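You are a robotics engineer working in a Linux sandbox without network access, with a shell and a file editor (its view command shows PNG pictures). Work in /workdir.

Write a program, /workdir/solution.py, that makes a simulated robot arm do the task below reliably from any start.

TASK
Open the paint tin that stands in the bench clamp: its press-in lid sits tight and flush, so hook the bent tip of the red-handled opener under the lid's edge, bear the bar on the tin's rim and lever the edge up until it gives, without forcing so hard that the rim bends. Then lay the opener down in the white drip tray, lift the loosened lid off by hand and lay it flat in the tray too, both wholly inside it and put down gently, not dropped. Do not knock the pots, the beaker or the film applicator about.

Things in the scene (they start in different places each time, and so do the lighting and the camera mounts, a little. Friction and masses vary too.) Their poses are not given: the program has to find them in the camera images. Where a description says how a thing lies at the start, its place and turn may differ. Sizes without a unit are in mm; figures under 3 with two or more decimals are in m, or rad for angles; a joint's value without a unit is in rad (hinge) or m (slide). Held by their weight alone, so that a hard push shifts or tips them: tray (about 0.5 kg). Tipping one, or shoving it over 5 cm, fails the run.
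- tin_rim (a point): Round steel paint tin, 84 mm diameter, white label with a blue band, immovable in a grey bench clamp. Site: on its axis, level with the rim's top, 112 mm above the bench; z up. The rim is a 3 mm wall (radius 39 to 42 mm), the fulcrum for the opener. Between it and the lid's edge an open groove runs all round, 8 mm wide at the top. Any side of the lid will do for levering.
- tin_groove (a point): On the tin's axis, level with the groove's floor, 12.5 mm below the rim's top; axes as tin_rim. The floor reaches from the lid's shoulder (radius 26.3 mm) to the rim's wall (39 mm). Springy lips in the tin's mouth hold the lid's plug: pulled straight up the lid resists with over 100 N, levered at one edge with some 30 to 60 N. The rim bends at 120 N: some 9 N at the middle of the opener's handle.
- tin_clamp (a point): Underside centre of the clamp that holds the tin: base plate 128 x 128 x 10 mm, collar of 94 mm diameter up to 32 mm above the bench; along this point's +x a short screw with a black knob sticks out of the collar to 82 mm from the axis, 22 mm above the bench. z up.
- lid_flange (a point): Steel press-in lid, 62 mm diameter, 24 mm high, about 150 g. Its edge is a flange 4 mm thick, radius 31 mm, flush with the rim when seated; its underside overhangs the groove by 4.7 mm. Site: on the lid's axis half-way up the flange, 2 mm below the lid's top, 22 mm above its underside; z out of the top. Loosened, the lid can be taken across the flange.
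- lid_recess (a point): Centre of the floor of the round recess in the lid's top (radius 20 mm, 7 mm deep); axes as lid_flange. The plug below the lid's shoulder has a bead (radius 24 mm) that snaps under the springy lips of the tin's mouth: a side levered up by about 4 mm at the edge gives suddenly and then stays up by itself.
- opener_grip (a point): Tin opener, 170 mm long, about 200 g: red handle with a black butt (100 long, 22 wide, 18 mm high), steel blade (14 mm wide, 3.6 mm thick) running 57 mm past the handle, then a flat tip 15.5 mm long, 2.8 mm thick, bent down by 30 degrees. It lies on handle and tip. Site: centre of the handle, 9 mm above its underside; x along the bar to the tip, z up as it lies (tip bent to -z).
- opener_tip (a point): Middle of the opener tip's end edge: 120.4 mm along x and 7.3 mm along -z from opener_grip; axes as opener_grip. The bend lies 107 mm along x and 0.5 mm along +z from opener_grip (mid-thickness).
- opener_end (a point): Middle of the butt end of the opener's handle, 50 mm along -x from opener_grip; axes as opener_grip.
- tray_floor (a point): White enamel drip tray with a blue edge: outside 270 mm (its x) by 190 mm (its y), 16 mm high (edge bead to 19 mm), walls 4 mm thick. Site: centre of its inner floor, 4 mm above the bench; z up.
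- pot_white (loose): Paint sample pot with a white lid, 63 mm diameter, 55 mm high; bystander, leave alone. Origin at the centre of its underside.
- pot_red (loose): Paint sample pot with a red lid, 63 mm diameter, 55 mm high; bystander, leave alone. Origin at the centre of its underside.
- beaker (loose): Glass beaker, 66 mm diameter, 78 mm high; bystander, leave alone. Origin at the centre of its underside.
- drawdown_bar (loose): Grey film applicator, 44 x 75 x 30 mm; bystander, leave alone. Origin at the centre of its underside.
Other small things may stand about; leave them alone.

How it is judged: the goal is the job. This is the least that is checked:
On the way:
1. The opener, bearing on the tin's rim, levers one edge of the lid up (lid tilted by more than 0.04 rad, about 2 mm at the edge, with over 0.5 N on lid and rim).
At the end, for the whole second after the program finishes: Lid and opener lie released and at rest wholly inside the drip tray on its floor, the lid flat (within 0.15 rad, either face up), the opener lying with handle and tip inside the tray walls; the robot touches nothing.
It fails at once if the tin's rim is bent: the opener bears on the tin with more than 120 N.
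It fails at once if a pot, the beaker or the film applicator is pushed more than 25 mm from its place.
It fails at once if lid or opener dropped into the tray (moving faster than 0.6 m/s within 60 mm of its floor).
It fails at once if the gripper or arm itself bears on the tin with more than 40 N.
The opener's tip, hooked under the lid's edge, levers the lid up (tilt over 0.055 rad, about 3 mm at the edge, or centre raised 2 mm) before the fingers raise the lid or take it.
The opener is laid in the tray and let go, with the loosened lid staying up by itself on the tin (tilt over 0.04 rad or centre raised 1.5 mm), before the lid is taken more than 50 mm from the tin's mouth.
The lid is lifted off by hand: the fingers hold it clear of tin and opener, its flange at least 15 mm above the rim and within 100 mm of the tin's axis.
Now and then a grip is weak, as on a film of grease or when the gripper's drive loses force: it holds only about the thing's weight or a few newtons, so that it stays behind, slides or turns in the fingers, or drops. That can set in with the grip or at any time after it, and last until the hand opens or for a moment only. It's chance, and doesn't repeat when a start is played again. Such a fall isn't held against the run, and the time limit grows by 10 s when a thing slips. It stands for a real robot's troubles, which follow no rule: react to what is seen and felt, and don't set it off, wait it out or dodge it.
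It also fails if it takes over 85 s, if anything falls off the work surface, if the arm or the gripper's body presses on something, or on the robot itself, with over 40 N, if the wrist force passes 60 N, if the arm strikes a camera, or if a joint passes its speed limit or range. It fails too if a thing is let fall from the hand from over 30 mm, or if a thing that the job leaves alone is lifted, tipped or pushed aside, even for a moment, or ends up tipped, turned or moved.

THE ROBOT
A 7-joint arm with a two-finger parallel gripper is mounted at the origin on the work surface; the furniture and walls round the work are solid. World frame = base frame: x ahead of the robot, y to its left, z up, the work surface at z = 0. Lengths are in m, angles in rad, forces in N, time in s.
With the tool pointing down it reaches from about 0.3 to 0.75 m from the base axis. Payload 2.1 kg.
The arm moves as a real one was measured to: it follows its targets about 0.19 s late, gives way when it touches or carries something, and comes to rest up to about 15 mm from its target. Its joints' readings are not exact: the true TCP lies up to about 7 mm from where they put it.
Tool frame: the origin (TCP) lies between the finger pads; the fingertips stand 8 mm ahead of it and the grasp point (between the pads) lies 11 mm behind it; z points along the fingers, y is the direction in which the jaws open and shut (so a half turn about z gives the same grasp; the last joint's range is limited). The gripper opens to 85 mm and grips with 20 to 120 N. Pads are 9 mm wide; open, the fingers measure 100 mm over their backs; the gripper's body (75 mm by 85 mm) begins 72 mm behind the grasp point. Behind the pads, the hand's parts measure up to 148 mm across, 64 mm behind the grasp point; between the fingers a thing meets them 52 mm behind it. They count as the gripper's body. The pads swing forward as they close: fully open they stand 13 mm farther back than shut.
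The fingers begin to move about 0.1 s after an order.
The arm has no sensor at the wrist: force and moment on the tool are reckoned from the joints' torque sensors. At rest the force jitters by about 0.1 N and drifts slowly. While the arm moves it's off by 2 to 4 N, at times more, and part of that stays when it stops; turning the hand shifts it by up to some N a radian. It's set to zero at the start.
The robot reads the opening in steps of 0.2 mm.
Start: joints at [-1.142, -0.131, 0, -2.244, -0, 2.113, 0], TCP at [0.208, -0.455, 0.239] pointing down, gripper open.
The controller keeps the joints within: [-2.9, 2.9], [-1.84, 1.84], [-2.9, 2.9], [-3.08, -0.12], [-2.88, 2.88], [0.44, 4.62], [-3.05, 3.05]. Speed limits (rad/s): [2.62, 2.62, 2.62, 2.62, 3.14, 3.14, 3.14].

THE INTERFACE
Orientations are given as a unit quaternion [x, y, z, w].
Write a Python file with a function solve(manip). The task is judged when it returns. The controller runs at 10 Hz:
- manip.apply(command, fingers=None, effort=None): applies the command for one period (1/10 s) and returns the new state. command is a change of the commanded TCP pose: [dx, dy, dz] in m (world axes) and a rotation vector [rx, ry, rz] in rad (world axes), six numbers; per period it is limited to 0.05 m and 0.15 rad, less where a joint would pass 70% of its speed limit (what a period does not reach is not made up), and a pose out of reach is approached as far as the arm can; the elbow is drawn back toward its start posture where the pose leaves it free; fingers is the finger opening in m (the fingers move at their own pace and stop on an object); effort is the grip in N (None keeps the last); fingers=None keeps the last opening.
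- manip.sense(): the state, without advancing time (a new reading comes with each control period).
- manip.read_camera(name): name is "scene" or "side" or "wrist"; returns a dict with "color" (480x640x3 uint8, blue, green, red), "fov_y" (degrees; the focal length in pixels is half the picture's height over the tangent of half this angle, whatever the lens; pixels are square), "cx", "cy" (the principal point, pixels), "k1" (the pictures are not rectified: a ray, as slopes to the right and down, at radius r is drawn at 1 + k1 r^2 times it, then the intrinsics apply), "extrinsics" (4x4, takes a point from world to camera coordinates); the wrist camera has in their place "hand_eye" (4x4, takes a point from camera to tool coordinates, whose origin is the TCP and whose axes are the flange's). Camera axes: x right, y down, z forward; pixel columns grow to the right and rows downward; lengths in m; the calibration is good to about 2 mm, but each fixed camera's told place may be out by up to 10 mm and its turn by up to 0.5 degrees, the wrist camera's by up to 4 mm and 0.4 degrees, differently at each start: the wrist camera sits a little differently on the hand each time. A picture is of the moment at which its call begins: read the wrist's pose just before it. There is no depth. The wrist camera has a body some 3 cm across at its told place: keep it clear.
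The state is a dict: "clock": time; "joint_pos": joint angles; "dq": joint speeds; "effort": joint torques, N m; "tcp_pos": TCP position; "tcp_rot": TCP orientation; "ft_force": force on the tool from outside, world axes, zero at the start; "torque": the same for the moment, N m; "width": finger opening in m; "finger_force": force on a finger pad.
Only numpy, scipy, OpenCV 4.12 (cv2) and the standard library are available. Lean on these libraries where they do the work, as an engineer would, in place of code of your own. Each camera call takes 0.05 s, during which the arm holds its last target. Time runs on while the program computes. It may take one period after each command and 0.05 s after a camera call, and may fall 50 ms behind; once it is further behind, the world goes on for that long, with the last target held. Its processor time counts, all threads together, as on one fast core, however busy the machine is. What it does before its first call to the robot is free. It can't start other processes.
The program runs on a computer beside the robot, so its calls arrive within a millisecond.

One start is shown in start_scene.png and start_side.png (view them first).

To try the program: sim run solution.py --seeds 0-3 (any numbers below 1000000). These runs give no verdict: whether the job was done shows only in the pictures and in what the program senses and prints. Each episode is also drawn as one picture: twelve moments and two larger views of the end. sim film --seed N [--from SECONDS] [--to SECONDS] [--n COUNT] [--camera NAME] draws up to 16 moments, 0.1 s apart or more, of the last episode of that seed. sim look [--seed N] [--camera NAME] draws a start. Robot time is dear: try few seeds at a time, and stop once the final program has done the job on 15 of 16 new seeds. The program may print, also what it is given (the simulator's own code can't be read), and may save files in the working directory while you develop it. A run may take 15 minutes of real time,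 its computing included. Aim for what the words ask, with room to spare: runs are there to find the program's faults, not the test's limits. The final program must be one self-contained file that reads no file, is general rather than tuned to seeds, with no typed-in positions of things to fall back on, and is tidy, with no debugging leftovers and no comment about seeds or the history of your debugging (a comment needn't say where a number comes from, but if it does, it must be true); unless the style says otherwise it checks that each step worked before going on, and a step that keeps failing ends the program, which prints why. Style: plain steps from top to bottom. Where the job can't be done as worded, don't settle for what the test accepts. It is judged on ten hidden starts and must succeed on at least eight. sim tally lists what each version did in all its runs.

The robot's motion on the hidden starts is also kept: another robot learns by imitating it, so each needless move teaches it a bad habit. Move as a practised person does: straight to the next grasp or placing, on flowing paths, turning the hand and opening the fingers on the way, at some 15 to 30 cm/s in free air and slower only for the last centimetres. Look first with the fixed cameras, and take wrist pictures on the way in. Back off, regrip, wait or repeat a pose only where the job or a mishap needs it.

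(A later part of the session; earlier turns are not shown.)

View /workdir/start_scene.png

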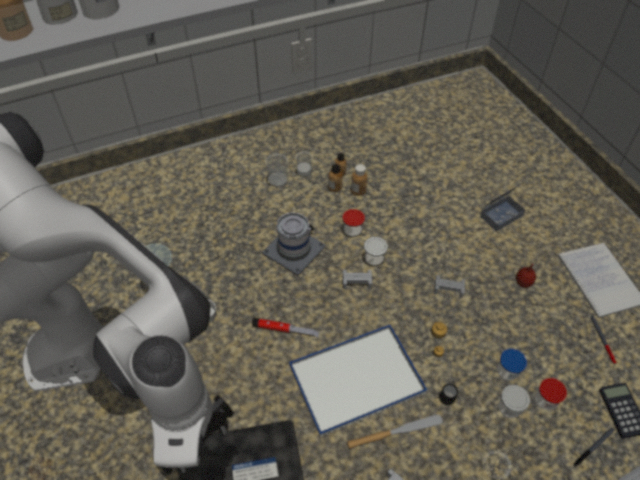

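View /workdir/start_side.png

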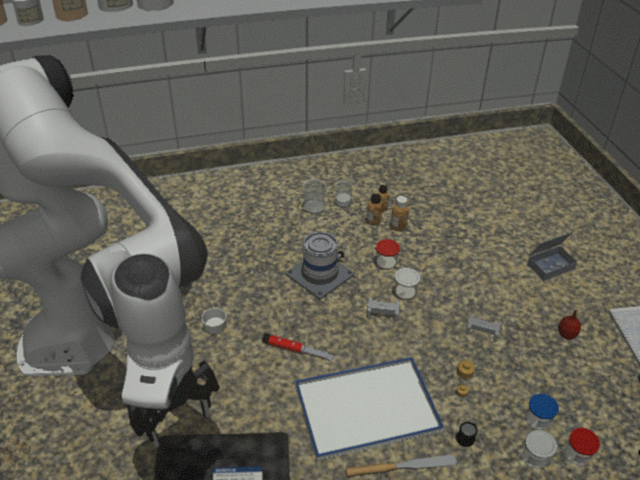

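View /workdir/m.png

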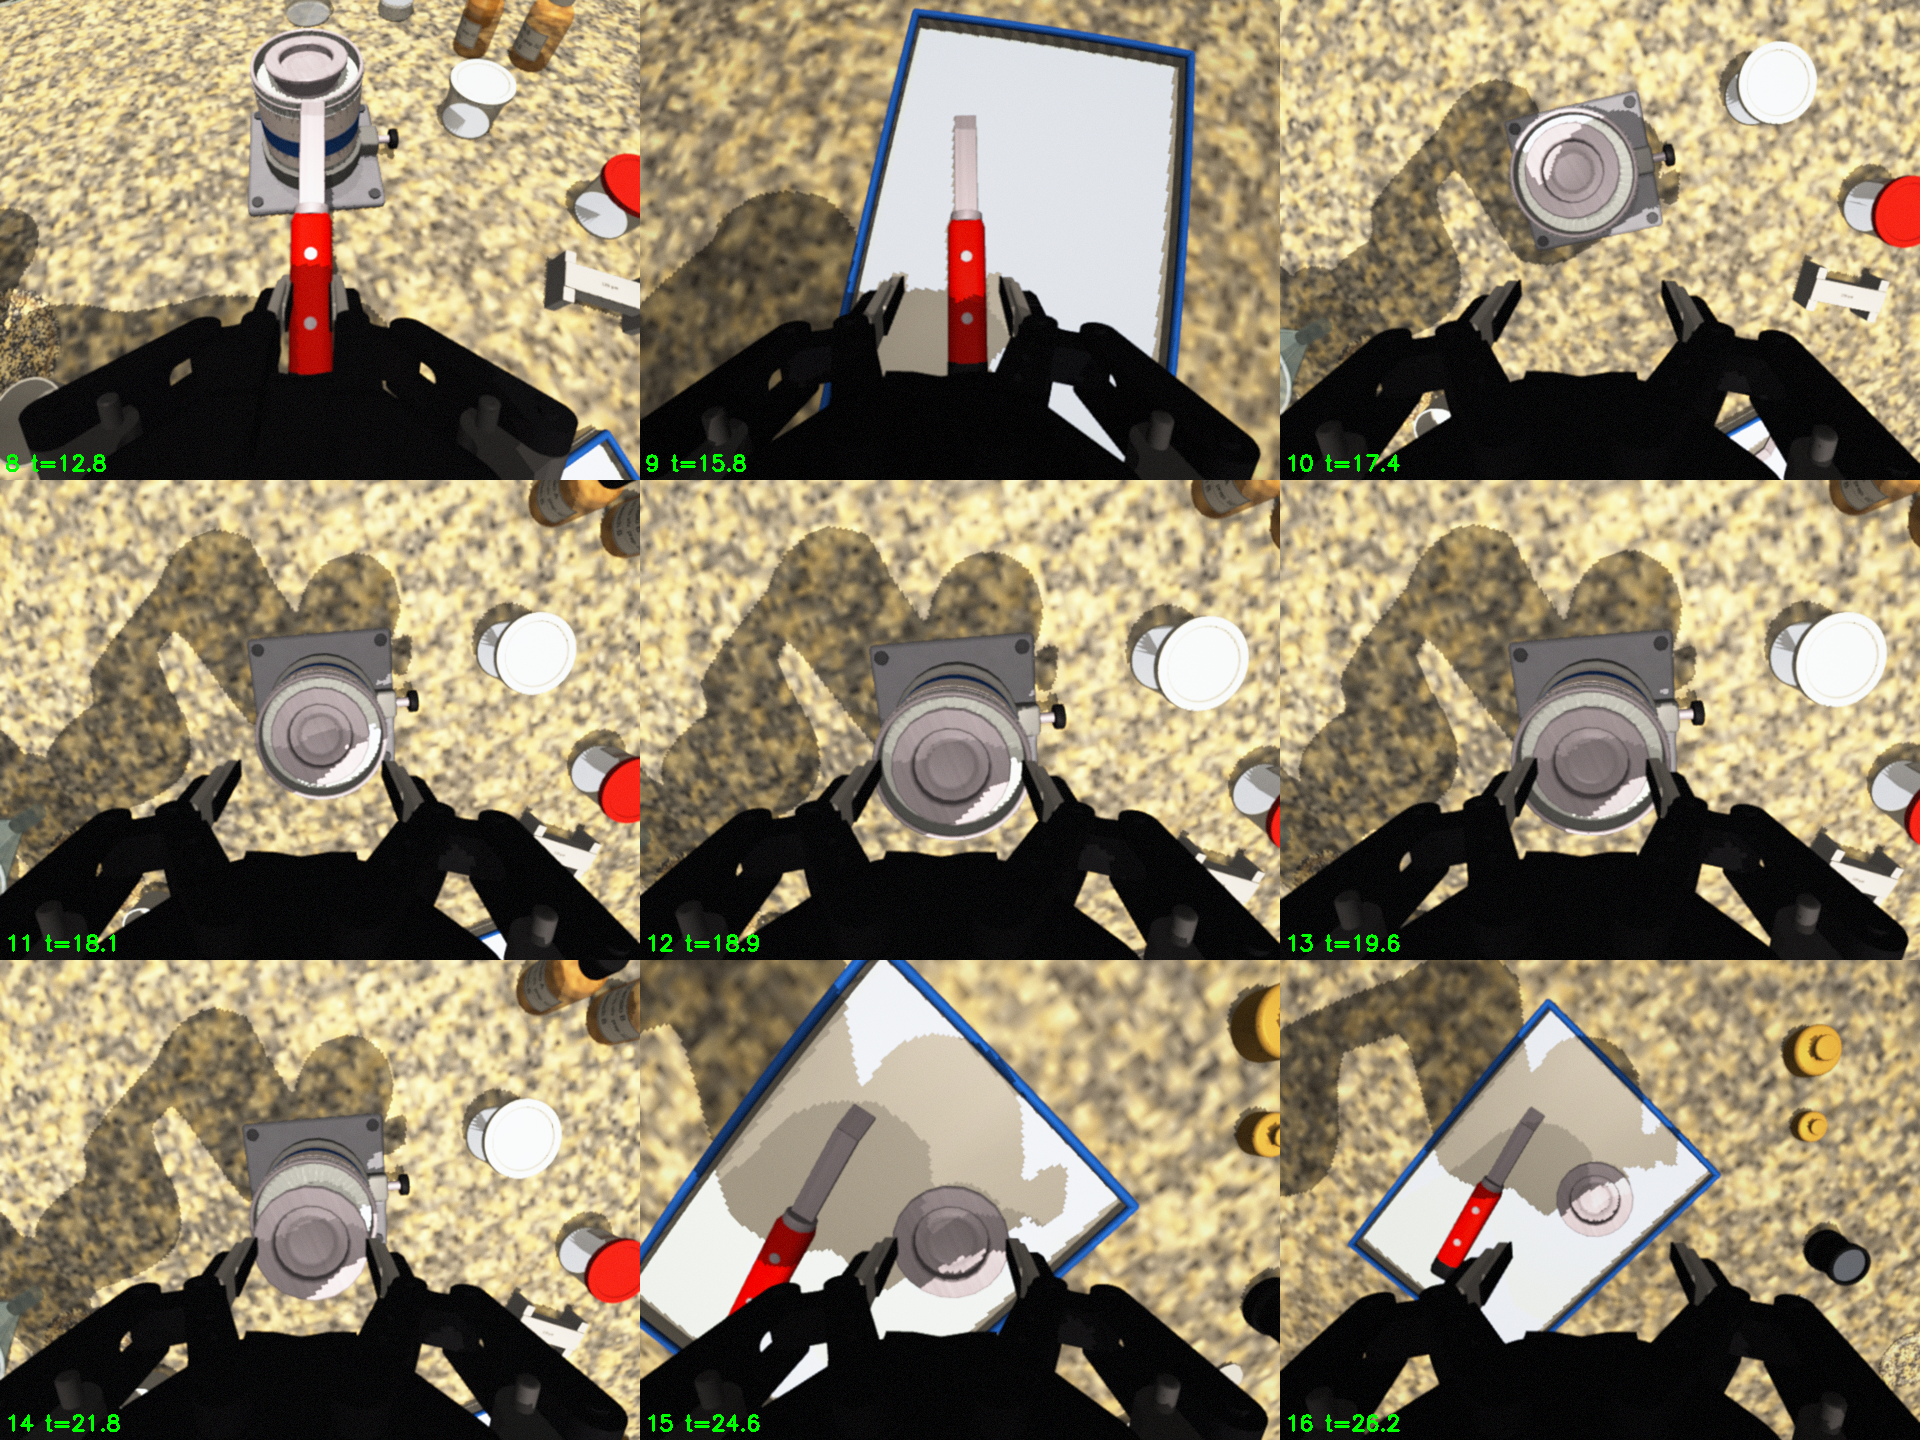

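```bash
cd /workdir; cat > dev.py <<'E'
"""Lever a paint tin open with the opener, then lay opener and lid in the drip tray.

Read solve() at the end first. Above it stand, in order: the things' shapes, seeing, moving, the steps.
A heading is the direction the opener's tip points in (in the hand: the wrist camera's side);
a positive pitch dips that end.
"""
from collections import namedtuple

import cv2
import numpy as np
from scipy.ndimage import gaussian_filter1d
from scipy.optimize import least_squares
from scipy.spatial.transform import Rotation as Rot

cv2.setNumThreads(1)
rad = np.radians
UP = np.array([0.0, 0.0, 1.0])
TRIES = 4

# Tin, lid and tray.
RIM_Z, BAND_Z = 0.112, 0.068
RIM_OUTER, RIM_INNER, FLANGE_R, BEAD_R, RECESS_R = 0.042, 0.039, 0.031, 0.024, 0.020
LID_HEIGHT = 0.024
TRAY_FLOOR_Z, TRAY_INSIDE = 0.004, np.array([0.131, 0.091])
OPENER_SPOT, LID_SPOT = np.array([-0.040, 0.030, 0.0]), np.array([0.045, -0.040, 0.0])  # in the tray's axes

# The opener, in the axes of opener_grip.
TIP_DIR, TIP_NORMAL = np.array([0.866, 0.0, -0.5]), np.array([0.5, 0.0, 0.866])
TIP, BUTT = np.array([0.1204, 0.0, -0.0073]), np.array([-0.050, 0.0, 0.0])
TIP_EDGE = TIP + 0.0014 * TIP_NORMAL
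HEEL = TIP - 0.0115 * TIP_DIR - 0.0014 * TIP_NORMAL  # the point that bears on the rim
RIVETS = np.array([[0.028, 0.0, 0.0093], [-0.006, 0.0, 0.0093]])
GRIP = np.array([0.011, 0.0, 0.002])
HANDLE_Z = 0.009

# Levering. The hand leans back from the tip, so that its camera looks straight down into the groove.
LEAN, SMALL_LEAN = rad(25), rad(15)
LEVER_SIDE = rad(60)  # heading, from the line robot-tin: the wrist has room for the whole stroke
ENTRY_PITCH, END_PITCH = rad(42), rad(-27)
FULCRUM_R = 0.0385

Pose = namedtuple("Pose", "origin heading pitch")  # the opener in the world
Hold = namedtuple("Hold", "origin R rivets")  # the opener in tool axes, and its rivets' pixels
Tray = namedtuple("Tray", "centre turn")


class Failed(Exception):
    """A step cannot be made to work."""


class Slipped(Exception):
    """The thing in the hand has moved in it or left it."""


def along(heading):
    return np.array([np.cos(heading), np.sin(heading), 0.0])


def azimuth(p):
    return np.arctan2(p[1], p[0])


def wrap(angle):
    return (angle + np.pi) % (2 * np.pi) - np.pi


def at_height(p, z):
    return np.array([p[0], p[1], z])


def bar_rot(heading, pitch):
    return Rot.from_euler("ZY", [heading, pitch]).as_matrix()


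def hand_rot(heading, pitch):
    return bar_rot(heading, pitch) @ np.diag([-1.0, 1.0, -1.0])


def on_opener(pose, points):
    return pose.origin + points @ bar_rot(pose.heading, pose.pitch).T


def in_hand(hold, points):
    return hold.origin + points @ hold.R.T


def lean_of(hold):
    """By how much the held opener is pitched more than the hand."""
    return np.arcsin(hold.R[2, 0])


def in_tray(tray, points, margin):
    return np.all(np.abs((points - tray.centre) @ bar_rot(tray.turn, 0))[..., :2] < TRAY_INSIDE - margin)


# ---------------------------------------------------------------- seeing

class View:
    """A picture with its camera's place (eye) and axes (R)."""

    def __init__(self, cam, R, eye):
        self.img, self.R, self.eye = cam["color"], R, eye
        self.f = self.img.shape[0] / 2 / np.tan(rad(cam["fov_y"]) / 2)
        self.centre, self.k1 = np.array([cam["cx"], cam["cy"]]), cam["k1"]

    def project(self, points):
        q = (points - self.eye) @ self.R
        u = q[..., :2] / np.maximum(q[..., 2:], 1e-3)
        r2 = np.minimum((u * u).sum(-1, keepdims=True), 2.0)
        return u * (1 + self.k1 * r2) * self.f + self.centre

    def on_plane(self, pixels, z):
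        u = drawn = (pixels - self.centre) / self.f
        for _ in range(6):
            u = drawn / (1 + self.k1 * (u * u).sum(-1, keepdims=True))
        ray = np.concatenate([u, np.ones_like(u[..., :1])], -1) @ self.R.T
        return self.eye + ray * (z - self.eye[2]) / ray[..., 2:]

    def sample(self, points):
        """Colours seen at a 2-D array of points; NaN outside the picture."""
        return cv2.remap(self.img.astype(np.float32), self.project(points).astype(np.float32), None,
                         cv2.INTER_LINEAR, borderValue=(np.nan,) * 3)


def fixed_views(manip):
    views = []
    for name in ("side", "scene"):
        cam = manip.read_camera(name)
        T = np.linalg.inv(cam["extrinsics"])
        views.append(View(cam, T[:3, :3], T[:3, 3]))
    return views


def blobs(mask, least):
    """The pixels of each connected patch."""
    n, labels, stats, _ = cv2.connectedComponentsWithStats(mask.astype(np.uint8))
    for i in range(1, n):
        x, y, w, h, area = stats[i]
        if area >= least:
            yield np.argwhere(labels[y:y + h, x:x + w] == i)[:, ::-1] + [x, y]


def blue_blobs(view):
    """Patches bluer than the picture at large, the clearest first."""
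    img = cv2.GaussianBlur(view.img.astype(np.float32), (0, 0), 0.8) + 8
    blueness = np.log(img[..., 0] / img[..., 2])
    blueness -= np.median(blueness[::4, ::4])
    for level in (0.6, 0.45, 0.33):
        yield from blobs(blueness > level, 50)


def red_mask(view):
    b, g, r = cv2.split(view.img.astype(np.int16))
    return (r > 2 * np.maximum(b, g) + 15).astype(np.uint8)


def rectangle(points):
    """Centre, length, width and turn of the smallest rectangle round points on a level plane."""
    (x, y), (a, b), turn = cv2.minAreaRect((points[:, :2] * 1000).astype(np.float32))
    return np.array([x, y, 0]) / 1000, max(a, b) / 1000, min(a, b) / 1000, rad(turn + 90 * (a < b))


def in_reach(p):
    return 0.25 < np.hypot(p[0], p[1]) < 0.82


def find_tray(view):
    """The tray, by its blue edge."""
    for pixels in blue_blobs(view):
        centre, length, width, turn = rectangle(view.on_plane(pixels, 0.018))
        if abs(length - 0.272) < 0.015 and abs(width - 0.192) < 0.015:
            return Tray(centre, wrap(2 * turn) / 2)
    return None


def find_tin(view):
    """The centre of the rim, from the near half of the blue band on its white label."""
    for pixels in blue_blobs(view):
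        band = view.on_plane(pixels, BAND_Z)
        middle = band.mean(0)
        away = along(azimuth(middle - view.eye))
        width, depth = np.ptp(band @ np.cross(away, UP)), np.ptp(band @ away)
        if 0.06 < width < 0.1 and 0.018 < depth < 0.055 and in_reach(middle):
            above, on, below = view.sample(np.array([band + 0.02 * UP, band, band - 0.02 * UP]))[..., 2].mean(1)
            if min(above, below) > 1.5 * on:
                return at_height(middle + 0.035 * away, RIM_Z)
    return None


def find_opener(view):
    """The lying opener, by its red handle; the butt is the dark end."""
    for pixels in blobs(red_mask(view), 60):
        if pixels.min() == 0 or np.any(pixels.max(0) + 1 == view.img.shape[1::-1]):
            continue
        centre, length, width, turn = rectangle(view.on_plane(pixels, 0.014))
        if 0.065 < length < 0.105 and 0.014 < width < 0.032 and in_reach(centre):
            beyond = np.outer([1, -1], length / 2 + np.array([0.004, 0.007, 0.010]))
            ahead, behind = view.sample(centre + 0.014 * UP + beyond[..., None] * along(turn)).mean((1, 2))
            heading = turn if ahead > behind else turn + np.pi
            return Pose(centre - 0.007 * along(heading) + HANDLE_Z * UP, heading, 0.0)
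    return None


def find_fallen_lid(before, view, elsewhere):
    """A lid-sized patch that was not in the earlier picture, away from the places in elsewhere."""
    change = cv2.absdiff(*[cv2.GaussianBlur(v.img, (0, 0), 1.2) for v in (before, view)]).max(2)
    changed = cv2.morphologyEx((change > 14).astype(np.uint8), cv2.MORPH_CLOSE, np.ones((3, 3)))
    core = cv2.morphologyEx(changed, cv2.MORPH_OPEN, cv2.getStructuringElement(cv2.MORPH_ELLIPSE, (15, 15)))
    for pixels in blobs(core, 150):
        centre, length, width, _ = rectangle(view.on_plane(pixels, 0.016))
        if 0.04 < width and length < 0.1 and in_reach(centre) and all(
                np.hypot(*(centre - p)[:2]) > 0.05 for p in elsewhere):
            return at_height(centre, LID_HEIGHT)
    return None


def find_rivets(view, expected):
    """Pixels of the handle's two rivets: the pair of holes in the red that is most like the expected one."""
    contours, tree = cv2.findContours(red_mask(view), cv2.RETR_CCOMP, cv2.CHAIN_APPROX_SIMPLE)
    holes = []
    for i, contour in enumerate(contours):
        if tree[0, i, 3] >= 0 and 20 < cv2.contourArea(contour) < 400:
            x, y, w, h = cv2.boundingRect(contour)
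            x, y = max(x - 2, 0), max(y - 2, 0)
            patch = view.img[y:y + h + 4, x:x + w + 4].astype(np.float32)
            m = cv2.moments(np.clip(patch[..., 1] / (patch[..., 2] + 1) - 0.25, 1e-6, 0.4))
            holes.append(np.array([x + m["m10"] / m["m00"], y + m["m01"] / m["m00"]]))
    span = expected[0] - expected[1]
    pairs = [np.array([a, b]) for a in holes for b in holes
             if np.linalg.norm(a - b - span) < 0.45 * np.linalg.norm(span)]
    return min(pairs, key=lambda pair: np.linalg.norm(pair - expected), default=None)


def fit_rivets(view, pose_of, guess):
    """The four numbers for which pose_of puts the rivets where they are seen."""
    def rivets(x):
        return view.project(on_opener(pose_of(x), RIVETS))
    seen = find_rivets(view, rivets(guess))
    return None if seen is None else least_squares(lambda x: (rivets(x) - seen).ravel(), guess, method="lm").x


def locate_lying(view, guess):
    """The pose of the lying opener; the rivets' spacing gives its height."""
    def pose_of(x):
        return Pose(x[:3], x[3], 0.0)
    x = fit_rivets(view, pose_of, np.r_[guess.origin, guess.heading])
    return pose_of(x) if x is not None and np.linalg.norm(x[:3] - guess.origin) < 0.045 else None


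def locate_hooked(view, fulcrum, heading, pitch):
    """The pose of the opener, if it has its heel on the rim."""
    def pose_of(x):
        return Pose(at_height(x, fulcrum[2]) - bar_rot(x[2], x[3]) @ HEEL, x[2], x[3])
    x = fit_rivets(view, pose_of, np.r_[fulcrum[:2], heading, pitch])
    print('   hooked', None if x is None else (x[:2] - fulcrum[:2]) * 1000, None if x is None else np.degrees([x[2] - heading, x[3]])) #D
    if x is None or np.linalg.norm(x[:2] - fulcrum[:2]) > 0.012 or not rad(-32) < x[3] < rad(28):
        return None
    return pose_of(x)


def locate_held(views, hold):
    """Refine a hold from the rivets and from the tip's end, the edge that stays put in all the pictures."""
    def hold_of(x):
        return Hold(x[:3], hold.R @ bar_rot(x[3], x[4]), hold.rivets)

    def pixels(x, points):
        return views[0].project(in_hand(hold_of(x), points))

    def rivet_misfit(x):
        return (pixels(x, RIVETS) - hold.rivets).ravel()
    x = np.r_[least_squares(lambda x: rivet_misfit(np.r_[x, 0]), np.r_[hold.origin, 0], method="lm").x, 0]
    line = TIP_EDGE + np.arange(-0.006, 0.006, 0.0001)[:, None] * [1, 0, 0]
    strip = in_hand(hold_of(x), line[:, None] + np.linspace(-0.005, 0.005, 11)[:, None] * [0, 1, 0])
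    colours = np.array([view.sample(strip) for view in views])
    slope = np.median(gaussian_filter1d(np.log(colours + 10), 4, axis=1, order=1), axis=2)
    edge = np.sqrt(np.linalg.norm(slope, axis=2) + 4 * np.abs(slope[..., 0] - slope[..., 2])).mean(0)
    row = pixels(x, line[edge.argmax()])[1]
    x = least_squares(lambda x: np.r_[rivet_misfit(x), pixels(x, TIP_EDGE)[1] - row], x, method="lm").x
    print('   held', hold.R.T @ x[:3] * 1000, np.degrees(x[3:])) #D
    return hold_of(x)


def mount_error(view):
    """The wrist camera's shift from its told place, from the corners of the fully open black pads."""
    model = np.array([[-0.0045, 0.0427, -0.006], [-0.0045, -0.0427, -0.006]])
    grey = cv2.GaussianBlur(view.img.max(2).astype(np.float32), (0, 0), 0.7)
    corners = []
    for (x, y), side in zip(np.round(view.project(model)).astype(int), (1, -1)):
        window = grey[y - 16:y + 30, x - 22:x + 23]
        pad = max(blobs(window < window.min() + 16, 1), key=len) + [x - 22, y - 16]
        corners.append([np.sort(side * pad[:, 0])[-4:].mean() * side, np.sort(pad[:, 1])[:3].mean()])
    fit = least_squares(lambda d: (view.project(model - d) - corners).ravel(), np.zeros(3), method="lm")
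    print('   mount', fit.x * 1000, np.abs(fit.fun).max()) #D
    return fit.x if np.abs(fit.fun).max() < 1.2 and np.abs(fit.x).max() < 0.007 else None


def spot_circles(view, guess, radii, reach):
    """The centre, level with guess and within reach of it, round which edges of these radii show best."""
    size, steps = int(max(radii) * 1000) + 3, int(reach * 1000)
    x, y = np.meshgrid(*[np.arange(-size - steps, size + steps + 1) / 1000] * 2)
    grey = np.log(view.sample(guess + np.dstack([x, y, 0 * x])).mean(2) + 10)
    gx, gy = (np.nan_to_num(cv2.Sobel(grey, cv2.CV_32F, *d) / 8) for d in ((1, 0), (0, 1)))
    strength = gx * gx + gy * gy + 0.02 ** 2
    x, y = np.meshgrid(*[np.arange(-size, size + 1)] * 2)
    rings = sum(np.exp(-(np.hypot(x, y) - 1000 * r) ** 2 / 2) for r in radii)
    turn = 2 * np.arctan2(y, x)
    score = sum(cv2.matchTemplate(image / strength, (rings * wave).astype(np.float32), cv2.TM_CCORR)
                for image, wave in ((gx * gx - gy * gy, np.cos(turn)), (2 * gx * gy, np.sin(turn))))
    _, best, _, at = cv2.minMaxLoc(score)
    return guess + np.r_[np.array(at) - steps, 0] / 1000, best / rings.sum()


def circle_edges(view, centre, radius, reach, turns, sign):
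    """Pixels near a level circle where the picture most sharply brightens (sign 1) or darkens outward."""
    radii = radius + np.arange(-reach, reach + 1e-6, 0.0002)
    spokes = np.array([along(turn) for turn in turns])
    grey = np.log(view.sample(centre + spokes[:, None] * radii[:, None])[..., :2].mean(2) + 10)
    slope = sign * gaussian_filter1d(grey, 1.5, axis=1, order=1, mode="nearest")
    at = slope.argmax(1)
    good = (slope.max(1) > 0.006) & (at > 0) & (at < len(radii) - 1)
    return view.project(centre + spokes[good] * radii[at[good], None])


def locate_tin(view, guess, reach):
    """The centre of the rim, from the circles on the tin's top; their size gives the height."""
    centre, _ = spot_circles(view, guess, (RECESS_R, FLANGE_R, RIM_INNER, RIM_OUTER), reach)
    radii = (RECESS_R + 0.0003, FLANGE_R - 0.0003, RIM_INNER + 0.0001)  # as their edges show
    for band in (0.0025, 0.0012):
        edges = [circle_edges(view, centre, r, band, rad(np.arange(0, 360, 5)), 1) for r in radii]
        pixels, wanted = np.vstack(edges), np.repeat(radii, [len(e) for e in edges])
        if len(pixels) < 45:
            return None
        fit = least_squares(lambda c: np.linalg.norm(view.on_plane(pixels, c[2]) - c, axis=1) - wanted,
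                            centre, loss="cauchy", f_scale=0.0003, x_scale=0.001, max_nfev=15)
        centre = fit.x
    print('   tin', centre * 1000, (centre - guess) * 1000, [len(e) for e in edges], np.sum(np.abs(fit.fun) < 0.0004)) #D
    return centre if np.sum(np.abs(fit.fun) < 0.0004) >= 45 and abs(centre[2] - RIM_Z) < 0.012 else None


def locate_lid(view, guess, reach, either_face=False):
    """The centre of the lid's upper face, at the height of guess."""
    faces = [(RECESS_R, FLANGE_R)] + either_face * [(BEAD_R,)]
    for radii in faces:
        centre, score = spot_circles(view, guess, radii, reach)
        print('   lid', centre * 1000, (centre - guess) * 1000, round(score, 2)) #D
        if score > 0.3:
            return centre
    return None


def lid_lift(view, tin, heading):
    """How much higher the lid's near edge stands than its far edge, in a slanting view along heading."""
    def arcs(start, stop):
        return heading + rad(np.outer([1, -1], np.arange(start, stop, 2)).ravel())
    far = circle_edges(view, tin, FLANGE_R + 0.0015, 0.005, arcs(1, 41), -1)
    near = circle_edges(view, tin, FLANGE_R - 0.005, 0.009, arcs(130, 164), -1)
    if min(len(far), len(near)) < 12:
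        return None
    level = view.on_plane(np.vstack([far, near]), tin[2])
    nearness = 0.5 - (level - tin) @ along(heading) / (2 * FLANGE_R)

    def misfit(x):
        points = level + (view.eye - level) * (x[2] * nearness / (view.eye[2] - tin[2]))[:, None]
        return np.linalg.norm(points[:, :2] - x[:2], axis=1) - FLANGE_R
    fit = least_squares(misfit, at_height(tin, 0), loss="soft_l1", f_scale=0.0002, x_scale=0.001, max_nfev=20)
    print('   lift %.2f' % (fit.x[2] * 1000), len(far), len(near), np.median(np.abs(fit.fun[len(far):])) * 1000) #D
    return fit.x[2]


# ---------------------------------------------------------------- moving

# The arm's links (offset, length, twist in degrees) and a spring, damper and friction model of how it follows.
LINKS = [(0, 0.333, 0), (0, 0, -90), (0, 0.316, 90), (0.0825, 0, 90), (-0.0825, 0.384, -90), (0, 0, 90),
         (0.088, 0, 90)]
FLANGE_TO_TCP = 0.183
JOINT_STIFFNESS = np.diag([23.0, 17.0, 29.0, 14.5, 20.0, 14.5, 5.8])
FLANGE_STIFFNESS = np.diag([192.0] * 3 + [7.0] * 3)
JOINT_DAMPING = np.diag([3.0, 4.5, 3.8, 3.8, 2.3, 1.5, 0.75])
FLANGE_DAMPING = np.diag([18.0] * 3 + [0.95] * 3)
FRICTION = np.array([0.0, 0.44, 0.0, 0.48, 0.62, 0.34, 0.21])
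FEEDBACK = np.array([0.35, 0.55, 0.35, 0.55, 0.55, 0.55, 0.55])
LAG = 0.19


def jacobian(joints, point):
    T, columns = np.eye(4), []
    for (a, d, alpha), q in zip(LINKS, joints):
        ca, sa, c, s = np.cos(rad(alpha)), np.sin(rad(alpha)), np.cos(q), np.sin(q)
        T = T @ [[c, -s, 0, a], [s * ca, c * ca, -sa, -d * sa], [s * sa, c * sa, ca, d * ca], [0, 0, 0, 1]]
        columns.append(np.r_[np.cross(T[:3, 2], point - T[:3, 3]), T[:3, 2]])
    return np.array(columns).T


def twist(to, start):
    """Shift and rotation vector from one (position, rotation matrix) to another."""
    return np.r_[to[0] - start[0], Rot.from_matrix(to[1] @ start[1].T).as_rotvec()]


def displaced(pose, change):
    return pose[0] + change[:3], Rot.from_rotvec(change[3:]).as_matrix() @ pose[1]


def within_wrist_range(heading, place):
    """The heading, wound so that the last joint can take it at that place."""
    return azimuth(place) + np.clip((heading - azimuth(place)) % (2 * np.pi), rad(9), rad(351))


class Arm:
    """Steers a point of the hand by (x, y, z, heading, pitch). Moves are smooth and add up where they overlap."""

    def __init__(self, manip):
        self.manip, self.state = manip, manip.sense()
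        self.sent = p, R = self.tcp
        self.goal = np.r_[p, within_wrist_range(azimuth(-R[:, 0]), p), 0.0]
        self.home = self.goal.copy()
        self.point, self.mount = np.zeros(3), np.zeros(3)
        self.moves, self.sliding, self.error = [], np.zeros(7), np.zeros(6)
        self.fingers = self.effort = None
        self.load = self.least_width = 0.0

    @property
    def now(self):
        return self.manip.sense()["clock"]

    @property
    def tcp(self):
        return np.array(self.state["tcp_pos"]), Rot.from_quat(self.state["tcp_rot"]).as_matrix()

    @property
    def place(self):
        p, R = self.tcp
        return p + R @ self.point

    def planned(self, t):
        x = self.goal.copy()
        for start, duration, change in self.moves:
            s = np.clip((t - start) / duration, 0, 1)
            x -= change * (1 - s * s * (3 - 2 * s))
        return x

    def pose(self, t):
        x = self.planned(t)
        R = hand_rot(x[3], x[4])
        return x[:3] - R @ self.point, R

    def velocity(self, t):
        return twist(self.pose(t + 0.05), self.pose(t - 0.05)) / 0.1

    def steer_by(self, point):
        """Steer another point of the hand from now on; for use while the hand is not turning."""
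        self.goal[:3] += hand_rot(*self.goal[3:]) @ (point - self.point)
        self.point = point

    def move(self, duration, place=None, heading=None, pitch=None, delay=0.0):
        """Plan a move; tick, run and wait carry it out."""
        goal = self.goal.copy()
        for index, value in ((slice(3), place), (3, heading), (4, pitch)):
            if value is not None:
                goal[index] = value
        self.moves.append((self.now + delay, duration, goal - self.goal))
        self.goal = goal

    def duration(self, place, heading):
        return max(0.6 + np.linalg.norm(place - self.goal[:3]) / 0.3, abs(heading - self.goal[3]) / 0.92)

    def travel(self, place, heading, pitch, over=0.0):
        """Plan one arc to place: up first, at least to the height over, and down last."""
        top = max(self.goal[2], place[2], over)
        rise, sink, delay = top - self.goal[2], top - place[2], 0.0
        if rise > 0.01:
            self.move(0.5 + rise / 0.3, at_height(self.goal, top))
            delay = 0.25 + rise / 0.6
        across = self.duration(at_height(place, top), heading)
        self.move(across, at_height(place, top), heading, pitch, delay)
        if sink > 0:
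            down = 0.6 + sink / 0.2
            self.move(down, place, delay=delay + max(across - 0.65 * down, 0))

    def brake(self):
        """Give up the planned moves and come smoothly to rest."""
        t = self.now
        x = self.planned(t)
        change = (x - self.planned(t - 0.1)) / 0.1 * 0.4
        self.moves, self.goal = [(t - 0.3, 0.6, change)], x + change / 2
        self.run(0.1)

    def left(self):
        """Time until the arm arrives."""
        return max((start + duration for start, duration, _ in self.moves), default=0) + LAG - self.now

    def tick(self):
        """One period: command the planned pose, offset by what friction, damping and load would cost."""
        self.state = self.manip.sense()
        t, joints, (p, R) = self.state["clock"], self.state["joint_pos"], self.tcp
        self.moves = [m for m in self.moves if m[0] + m[1] > t - 0.5]
        J, F = jacobian(joints, p), jacobian(joints, p - FLANGE_TO_TCP * R[:, 2])
        inverse = np.linalg.pinv(J)
        self.error = twist(self.pose(t - LAG), (p, R))
        error = inverse @ self.error
        drift = inverse @ (self.velocity(t - LAG) - J @ self.state["dq"])
        speed = inverse @ self.velocity(t + 0.13)
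        self.sliding += 0.3 * (np.tanh((speed + 5.5 * error + 0.7 * drift) / 0.008) - self.sliding)
        torque = FRICTION * self.sliding + (JOINT_DAMPING + F.T @ FLANGE_DAMPING @ F) @ speed + self.load * J[2]
        give = np.linalg.solve(JOINT_STIFFNESS + F.T @ FLANGE_STIFFNESS @ F, torque)
        offset = J @ (give - 0.14 * speed + FEEDBACK * error + 0.055 * drift)
        command = twist(displaced(self.pose(t + 0.1), offset), self.sent)
        command /= max(1, np.linalg.norm(command[:3]) / 0.049, np.linalg.norm(command[3:]) / 0.149)
        self.sent = displaced(self.sent, command)
        self.state = self.manip.apply(command, fingers=self.fingers, effort=self.effort)
        if self.state["width"] < self.least_width:
            self.load = self.least_width = 0.0
            raise Slipped("it left the fingers")

    def run(self, until=0.0):
        while self.left() > until:
            self.tick()

    def wait(self, seconds):
        for _ in range(round(seconds * 10)):
            self.tick()

    def lower(self, depth, speed=0.02, force=2.0, give=0.0013):
        """Go on from the planned move, slowly down by up to depth; stop and say True if something bears the hand."""
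        self.run(0.55)
        self.move(depth / speed, self.goal[:3] - depth * UP)
        self.wait(0.3)
        lightest = self.state["ft_force"][2]
        while self.left() > 0:
            self.tick()
            lightest = min(lightest, self.state["ft_force"][2])
            self.trace.append('%.1f/%.1f/%.1f' % (self.place[2] * 1000, self.error[2] * 1000, self.state["ft_force"][2])) #D
            if self.state["ft_force"][2] > lightest + force and self.error[2] < -give:
                self.goal, self.moves = self.planned(self.now), []
                self.goal[2] = self.place[2]
                print('   touch', self.now, *self.trace); self.trace.clear() #D
                return True
        print('   no touch', self.now, *self.trace); self.trace.clear() #D
        return False
    trace = [] #D

    def close(self, effort, least_width, weight):
        """Grip; from now on tick raises Slipped if the fingers come closer than least_width."""
        self.fingers, self.effort = max(least_width - 0.01, 0.0), effort
        self.wait(0.3)
        for _ in range(5):
            width = self.state["width"]
            self.tick()
            if width - self.state["width"] < 0.0005:
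                break
        print('   closed', self.now, self.state["width"], self.state["finger_force"], self.error * 1000) #D
        if self.state["width"] < least_width or self.state["finger_force"] < 0.3 * effort:
            self.open(self.state["width"] + 0.025)
            raise Slipped("the fingers got no firm hold")
        self.load, self.least_width = weight, least_width

    def open(self, width):
        self.fingers, self.load, self.least_width = min(width, 0.085), 0.0, 0.0
        self.wait(0.4)
        self.steer_by(np.zeros(3))

    def look(self):
        """One wrist picture, as a view in world axes and as one in tool axes."""
        self.state = self.manip.sense()
        cam = self.manip.read_camera("wrist")
        R, eye = cam["hand_eye"][:3, :3], cam["hand_eye"][:3, 3] + self.mount
        p, hand = self.tcp
        return View(cam, hand @ R, p + hand @ eye), View(cam, R, eye)


# ---------------------------------------------------------------- the steps

def survey(views):
    """Tin, tray and opener, averaged over the fixed cameras that agree on them."""
    def seen(name, find):
        found = [thing for thing in map(find, views) if thing is not None]
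        if not found:
            raise Failed(f"the fixed cameras do not show the {name}")
        return found

    def mean(points):
        return np.mean([p for p in points if np.linalg.norm(p - points[0]) < 0.05], axis=0)
    trays, openers = seen("tray", find_tray), seen("opener", find_opener)
    return (mean(seen("tin", find_tin)), trays[0]._replace(centre=mean([t.centre for t in trays])),
            openers[0]._replace(origin=mean([o.origin for o in openers])))


def above_opener(opener, tin):
    """Place, heading and pitch from which the hand comes down on the lying opener."""
    heading = within_wrist_range(opener.heading, opener.origin)
    roomy = np.hypot(*(opener.origin - 0.035 * along(heading) - tin)[:2]) > 0.1
    return opener.origin + 0.08 * UP - 0.02 * along(heading), heading, -(LEAN if roomy else SMALL_LEAN)


def approach_opener(arm, opener, tin):
    """Go straight from the start to above the opener, checking the wrist camera's mount on the way."""
    place, heading, pitch = above_opener(opener, tin)
    arm.move(arm.duration(place, heading), place, heading, pitch)
    for time_left in (1.05, 0.85, 0.65):
        arm.run(time_left)
        shift = mount_error(arm.look()[1])
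        if shift is not None:
            arm.mount = shift
            return


def reach_for_opener(arm, opener):
    """Come down round the handle, aiming by wrist pictures; returns the opener's pose."""
    arm.fingers = 0.045
    located = False
    for time_left, duration in ((0.55, 1.1), (0.7, 0.5)):
        arm.run(time_left)
        pose = locate_lying(arm.look()[0], opener)
        print('   opener', arm.now, pose, arm.error * 1000) #D
        if pose is not None:
            opener, located = pose, True
        elif not located:
            arm.run()
            opener = find_opener(arm.look()[0]) or opener
        turn = np.clip(arm.goal[3] + wrap(opener.heading - arm.goal[3]) - azimuth(opener.origin), rad(9), rad(351))
        arm.move(duration, on_opener(opener, GRIP), azimuth(opener.origin) + turn)
    arm.run(0.25)
    return opener


def grip_opener(arm, pitch):
    """Close on the handle of the opener, which lies at that pitch; returns the hold and a picture of it."""
    arm.close(effort=100, least_width=0.008, weight=1.9)
    R = hand_rot(0, arm.goal[4]).T @ bar_rot(0, pitch)
    view = arm.look()[1]
    origin = -R @ GRIP
    return Hold(origin, R, find_rivets(view, view.project(origin + RIVETS @ R.T))), view


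def has_shifted(view, hold, tolerance):
    """Whether the rivets have moved by more than tolerance pixels since the hold was taken."""
    if hold.rivets is None:
        return False
    rivets = find_rivets(view, hold.rivets)
    print('   shift', None if rivets is None else (rivets - hold.rivets).ravel()) #D
    return rivets is None or np.abs(rivets - hold.rivets).max() > tolerance


def look_holding(arm, hold):
    views = arm.look()
    if has_shifted(views[1], hold, 0.9):
        raise Slipped("it moved in the fingers")
    return views


def aim_tip(arm, hold, tin, heading, radius, height):
    """The TCP's place for the tip to be at that radius and height of the tin, ready to enter the groove."""
    R = hand_rot(heading, ENTRY_PITCH - lean_of(hold))
    return tin - radius * along(heading) + height * UP - R @ in_hand(hold, TIP)


def carry_to_tin(arm, hold, first_view, tin, heading):
    """Bring the tip over the groove, measuring the hold on the way."""
    if hold.rivets is None:
        raise Failed("the opener does not lie with its rivets up, so it cannot be used")
    arm.travel(aim_tip(arm, hold, tin, heading, 0.034, 0.03), heading, ENTRY_PITCH - lean_of(hold))
    views = [first_view]
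    for pause in (0.4, 0.3, 0.3):
        arm.wait(pause)
        views.append(look_holding(arm, hold)[1])
    hold = locate_held(views, hold)
    arm.run(0.5)
    return hold


def hook_tip(arm, hold, tin, heading):
    """Lower the tip into the groove until it feels the floor; returns the tin's place and the fulcrum."""
    for nudge in (0.0, 0.0015, -0.0015):
        seen = locate_tin(look_holding(arm, hold)[0], tin, 0.03)
        tin = tin if seen is None else seen
        arm.move(0.9, aim_tip(arm, hold, tin, heading, 0.034 + nudge, 0.012 if seen is not None else 0.025),
                 pitch=ENTRY_PITCH - lean_of(hold))
        arm.run(0.55)
        seen = locate_tin(look_holding(arm, hold)[0], tin, 0.012)
        if seen is None:
            continue
        tin = seen
        arm.move(0.6, aim_tip(arm, hold, tin, heading, 0.0335 + nudge, 0.008))
        arm.move(0.6, aim_tip(arm, hold, tin, heading, 0.0325 + nudge, 0.008), delay=0.8)
        arm.run(1.3)
        touched = arm.lower(0.026, until=None) if False else arm.lower(0.026)
        p, R = arm.tcp
        tip, heel = p + in_hand(hold, np.array([TIP, HEEL])) @ R.T
        print('   tip', arm.now, (tip - tin) @ bar_rot(heading, 0) * 1000, 'heel', (heel - tin) @ bar_rot(heading, 0) * 1000) #D
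        if touched and -0.016 < tip[2] - tin[2] < -0.005 and np.hypot(*(tip - tin)[:2]) < RIM_INNER:
            return tin, at_height(tin - FULCRUM_R * along(heading), heel[2] + 0.0012)
        print("the tip missed the groove")
        arm.move(0.8, aim_tip(arm, hold, tin, heading, 0.036, 0.02))
        arm.run(0.2)
    raise Slipped("the tip is not where it was measured")


def push_handle_down(arm, hold, fulcrum):
    """Turn the opener about the rim until its tip is level; False if it gave in the fingers on the way."""
    arm.steer_by(in_hand(hold, HEEL))
    pitch = END_PITCH - lean_of(hold)
    arm.move(0.7, fulcrum)
    arm.move(0.8 + (arm.goal[4] - pitch) / rad(27), pitch=pitch)
    try:
        arm.wait(0.6)
        while arm.left() > 0.8:
            arm.wait(0.6)
            print('   lever %.1f' % np.degrees(np.arcsin(-(arm.tcp[1] @ hold.R @ TIP_DIR)[2])), (arm.place - fulcrum) @ bar_rot(arm.goal[3], 0) * 1000, arm.state['ft_force']) #D
            if np.linalg.norm(arm.state["ft_force"]) > 15:
                raise Failed("the lid does not give to a force that the rim can bear")
            if has_shifted(arm.look()[1], hold, 3.0):
                return False
        arm.run(0.15)
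    except Slipped:
        return False
    return True


def take_hooked_opener(arm, hold, fulcrum):
    """After a slip in the stroke: take a new hold of the opener, whose tip is still under the lid."""
    def hooked(view, pitch):
        pose = locate_hooked(view, fulcrum, arm.goal[3], pitch)
        if pose is None:
            raise Slipped("it came off the tin")
        return pose
    arm.brake()
    pose = hooked(arm.look()[0], arm.goal[4] + lean_of(hold))
    if pose.pitch > 0 or not arm.least_width:  # while the lid resists, the opener hangs there by itself
        arm.open(0.045)
        pose = hooked(arm.look()[0], pose.pitch)
        arm.move(1.0, on_opener(pose, GRIP), pose.heading, pose.pitch - LEAN)
        arm.run(0.2)
        arm.close(effort=100, least_width=0.008, weight=1.9)
    view, tool_view = arm.look()
    pose, (p, R) = hooked(view, pose.pitch), arm.tcp
    hold = Hold((pose.origin - p) @ R, R.T @ bar_rot(pose.heading, pose.pitch), None)
    return hold._replace(rivets=tool_view.project(in_hand(hold, RIVETS)))


def lever(arm, hold, fulcrum):
    """The whole stroke; returns the hold, which is a new one if the opener slipped."""
    for _ in range(TRIES):
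        if push_handle_down(arm, hold, fulcrum):
            return hold
        print("the opener slipped in the stroke")
        hold = take_hooked_opener(arm, hold, fulcrum)
    raise Failed("the opener keeps slipping in the stroke")


def withdraw(arm, hold, tin):
    """Draw the tip out from under the lid; returns whether the lid stays up."""
    heading = arm.goal[3]
    arm.move(0.7, arm.goal[:3] - 0.018 * along(heading) + 0.001 * UP)
    arm.move(1.0, arm.goal[:3] - 0.025 * along(heading) + 0.025 * UP, pitch=rad(-5) - lean_of(hold), delay=0.45)
    arm.run(0.45)
    for _ in range(3):
        lift = lid_lift(arm.look()[0], tin, heading)
        if lift is not None:
            return lift > 0.0035
        arm.tick()
    return False


def loosen_lid(arm, hold, first_view, tin):
    """Hook, lever and withdraw until the lid stays up; returns the hold and the tin's place."""
    heading = azimuth(tin) + LEVER_SIDE
    hold = carry_to_tin(arm, hold, first_view, tin, heading)
    for _ in range(3):
        tin, fulcrum = hook_tip(arm, hold, tin, heading)
        hold = lever(arm, hold, fulcrum)
        if withdraw(arm, hold, tin):
            return hold, tin
        print("the lid did not stay up")
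        arm.run(0.1)
        arm.steer_by(np.zeros(3))
        arm.move(1.5, aim_tip(arm, hold, tin, heading, 0.034, 0.03), heading, ENTRY_PITCH - lean_of(hold))
        arm.run(0.3)
    raise Failed("the lid does not stay up")


def lay_opener(arm, hold, spot, shifted=False):
    """Lay the opener down at the pose spot. One that has shifted in the fingers is let turn flat as it lands."""
    lean = lean_of(hold)
    heading = within_wrist_range(spot.heading, spot.origin)
    place = spot.origin + hand_rot(heading, -lean) @ (arm.point - hold.origin)
    if not shifted:
        arm.travel(place + 0.008 * UP, heading, -lean)
        arm.wait(0.8)
        shifted = has_shifted(arm.look()[1], hold, 3.0)
        if shifted:
            arm.brake()
    if shifted:
        height = min(0.11, max(arm.goal[2] - place[2], 0.01))
        arm.travel(place + height * UP, heading, -lean)
        arm.run(0.55)
        arm.effort = 20
        touched = arm.lower(height + 0.008, speed=0.06, force=8.0, give=0.004)
    else:
        touched = arm.lower(0.02)
    if not (touched or shifted):
        raise Failed("the opener finds nothing to lie on")
    arm.open(0.045)


def step_back(arm):
    """Take the arm out of the fixed cameras' way."""
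    arm.travel(arm.home[:3], arm.home[3], arm.home[4])
    arm.run(0.1)
    return fixed_views(arm.manip)


def find_opener_again(arm):
    """Rise and look for an opener that was dropped or put down after a slip."""
    arm.open(0.045)
    arm.move(0.9, at_height(arm.goal, max(arm.goal[2], 0.16)))
    arm.run(0.1)
    for views in (lambda: [arm.look()[0]] + fixed_views(arm.manip), lambda: step_back(arm)):
        for view in views():
            opener = find_opener(view)
            if opener is not None:
                return opener
    raise Failed("the opener is nowhere to be seen")


def lies_in_tray(opener, tray):
    return opener is not None and in_tray(tray, on_opener(opener, np.array([TIP, BUTT])), 0.01)


def open_tin(arm, opener, tin, tray):
    """Take the opener, loosen the lid, lay the opener in the tray; returns tin, tray and opener as last seen."""
    loosened = False
    for attempt in range(TRIES):
        seen = reach_for_opener(arm, opener)
        if attempt == 0:  # the wrist camera's sight of the opener shows how far the fixed cameras are out
            shift = at_height(seen.origin - opener.origin, 0)
            tin, tray = tin + shift, tray._replace(centre=tray.centre + shift)
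        spot = Pose(tray.centre + bar_rot(tray.turn, 0) @ OPENER_SPOT + (TRAY_FLOOR_Z + HANDLE_Z) * UP,
                    azimuth(tray.centre) + max(tray.turn + rad(10) - azimuth(tray.centre), rad(15)), 0.0)
        try:
            hold, view = grip_opener(arm, 0.0)
            if loosened:
                arm.move(0.9, at_height(arm.goal, 0.15))
                arm.run(0.55)
            else:
                hold, tin = loosen_lid(arm, hold, view, tin)
                loosened = True
            lay_opener(arm, hold, spot)
            arm.move(1.0, at_height(arm.goal, RIM_Z + 0.06))
            arm.wait(0.4)
            opener = locate_lying(arm.look()[0], spot) or find_opener_again(arm)
        except Slipped as why:
            print("the opener slipped:", why)
            opener = recover_opener(arm, hold if arm.least_width else None, seen, spot)
        print('   laid', opener and (on_opener(opener, np.array([TIP, BUTT])) - tray.centre) @ bar_rot(tray.turn, 0) * 1000) #D
        if loosened and lies_in_tray(opener, tray):
            return tin, tray, opener
        arm.travel(*above_opener(opener, tin), over=RIM_Z + 0.05)
    raise Failed("the opener keeps slipping")


def recover_opener(arm, hold, source, spot):
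    """After a slip: if the opener is still in the hand, put it down where it came from or in the tray. Find it."""
    try:
        arm.brake()
        if hold is not None:
            arm.steer_by(np.zeros(3))
            if np.hypot(*(arm.goal[:3] - source.origin)[:2]) < 0.04:
                spot = source
            else:
                arm.move(0.7, arm.goal[:3] + 0.04 * UP)
                arm.run(0.4)
            lay_opener(arm, hold, spot, shifted=True)
    except Slipped:
        arm.brake()
    return find_opener_again(arm)


def grip_lid(arm, lid, on_tin):
    """From above, close across the lid's flange: on the tin with the fingertips on the rim."""
    arm.fingers = 0.072 if on_tin else 0.085
    arm.run(0.45)
    for _ in range(3):
        seen = locate_lid(arm.look()[0], lid, 0.025, either_face=not on_tin)
        if seen is not None:
            break
        arm.wait(0.2)
    else:
        return False
    if on_tin:
        arm.move(0.9, seen + 0.007 * UP)
        arm.lower(0.02)
        arm.move(0.3, arm.goal[:3] + 0.001 * UP)
    else:
        arm.move(1.1, at_height(seen, 0.014))
        arm.run(0.15)
    arm.close(effort=80, least_width=0.035, weight=1.4)
    return True


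def lift_lid(arm):
    """Draw the lid straight up until it is clear."""
    rest = arm.state["ft_force"][2]
    arm.move(1.0, at_height(arm.goal, RIM_Z + 0.06))
    while arm.left() > 0.45 or arm.error[2] > 0.012:
        arm.tick()
        self_trace.append('%.1f' % arm.state["ft_force"][2]) #D
        if arm.state["ft_force"][2] < min(rest, 0) - 30 or arm.left() < -1:
            arm.open(0.072)
            arm.run()
            raise Failed("the lid is still stuck in the tin")
    print('   lifted', *self_trace) #D
self_trace = [] #D


def lid_spot(tray, opener):
    """A place in the tray for the lid, clear of the opener."""
    spots = [tray.centre + bar_rot(tray.turn, 0) @ (LID_SPOT * [sx, sy, 1]) for sx in (1, -1.8, 1.8) for sy in (1, -1)]
    roomy = [spot for spot in spots if gap_to_opener(spot, opener) > 0.06]
    return at_height(roomy[0] if roomy else max(spots, key=lambda spot: gap_to_opener(spot, opener)),
                     TRAY_FLOOR_Z + LID_HEIGHT)


def gap_to_opener(place, opener):
    return np.linalg.norm((on_opener(opener, np.linspace(BUTT, TIP, 18)) - place)[:, :2], axis=1).min()


def lay_lid(arm, spot, heading, pitch, below_top):
    """Lay the lid down at spot, the TCP being below_top under its top, and rise; returns where it is seen."""
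    arm.travel(spot + (0.009 - below_top) * UP, heading, pitch)
    if not arm.lower(0.024):
        raise Failed("the lid finds nothing to lie on")
    arm.open(0.08)
    arm.move(0.8, arm.goal[:3] + 0.08 * UP)
    arm.run(0.2)
    return locate_lid(arm.look()[0], spot, 0.025, either_face=True)


def find_lid_again(arm, first_views, elsewhere):
    arm.fingers = 0.085
    for before, view in zip(first_views, step_back(arm)):
        lid = find_fallen_lid(before, view, elsewhere)
        print('   fallen', lid) #D
        if lid is not None:
            return lid
    return None


def take_lid_to_tray(arm, tin, tray, opener, first_views):
    """Lift the loosened lid off and lay it flat in the tray."""
    heading, spot = azimuth(tin) + LEVER_SIDE, lid_spot(tray, opener)
    seat = tin + 0.003 * UP
    lid = seat
    for _ in range(TRIES + 1):
        on_tin = lid is seat
        arm.travel(lid + 0.06 * UP, heading if on_tin else azimuth(lid) + LEVER_SIDE, 0.0, over=RIM_Z + 0.06)
        try:
            if not grip_lid(arm, lid, on_tin):
                lid = None
            else:
                lift_lid(arm)
                # Taken from the tin, the lid is still tilted from the levering.
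                lid = lay_lid(arm, spot, azimuth(spot) + LEVER_SIDE + rad(15), rad(-6) * on_tin, 0.012 * (not on_tin))
        except Slipped as why:
            print("the lid slipped:", why)
            arm.brake()
            arm.open(0.072)
            lid = seat if on_tin and np.hypot(*(arm.goal[:3] - tin)[:2]) < 0.03 else None
        if lid is None:
            lid = find_lid_again(arm, first_views, [tin, opener.origin])
        if lid is None:
            lid = seat
        elif in_tray(tray, lid, FLANGE_R + 0.005) and gap_to_opener(lid, opener) > FLANGE_R + 0.012:
            print('   lid at', (lid - tray.centre) @ bar_rot(tray.turn, 0) * 1000) #D
            return
    raise Failed("the lid could not be brought to the tray")


def solve(manip):
    try:
        views = fixed_views(manip)
        tin, tray, opener = survey(views)
        print('   survey', tin, tray, opener) #D
        arm = Arm(manip)
        approach_opener(arm, opener, tin)
        tin, tray, opener = open_tin(arm, opener, tin, tray)
        take_lid_to_tray(arm, tin, tray, opener, views)
        print("done: opener and lid lie in the tray")
    except Failed as why:
        print("stopped:", why)
E
sed -i 's/arm.lower(0.026, until=None) if False else //' dev.py
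sed -i 's/precision=4/precision=2/; s/linewidth=160/linewidth=200,legacy="1.25"/' rec.py
cat dev.py rec.py > try.py; sim run try.py --seeds 5,1,2
```

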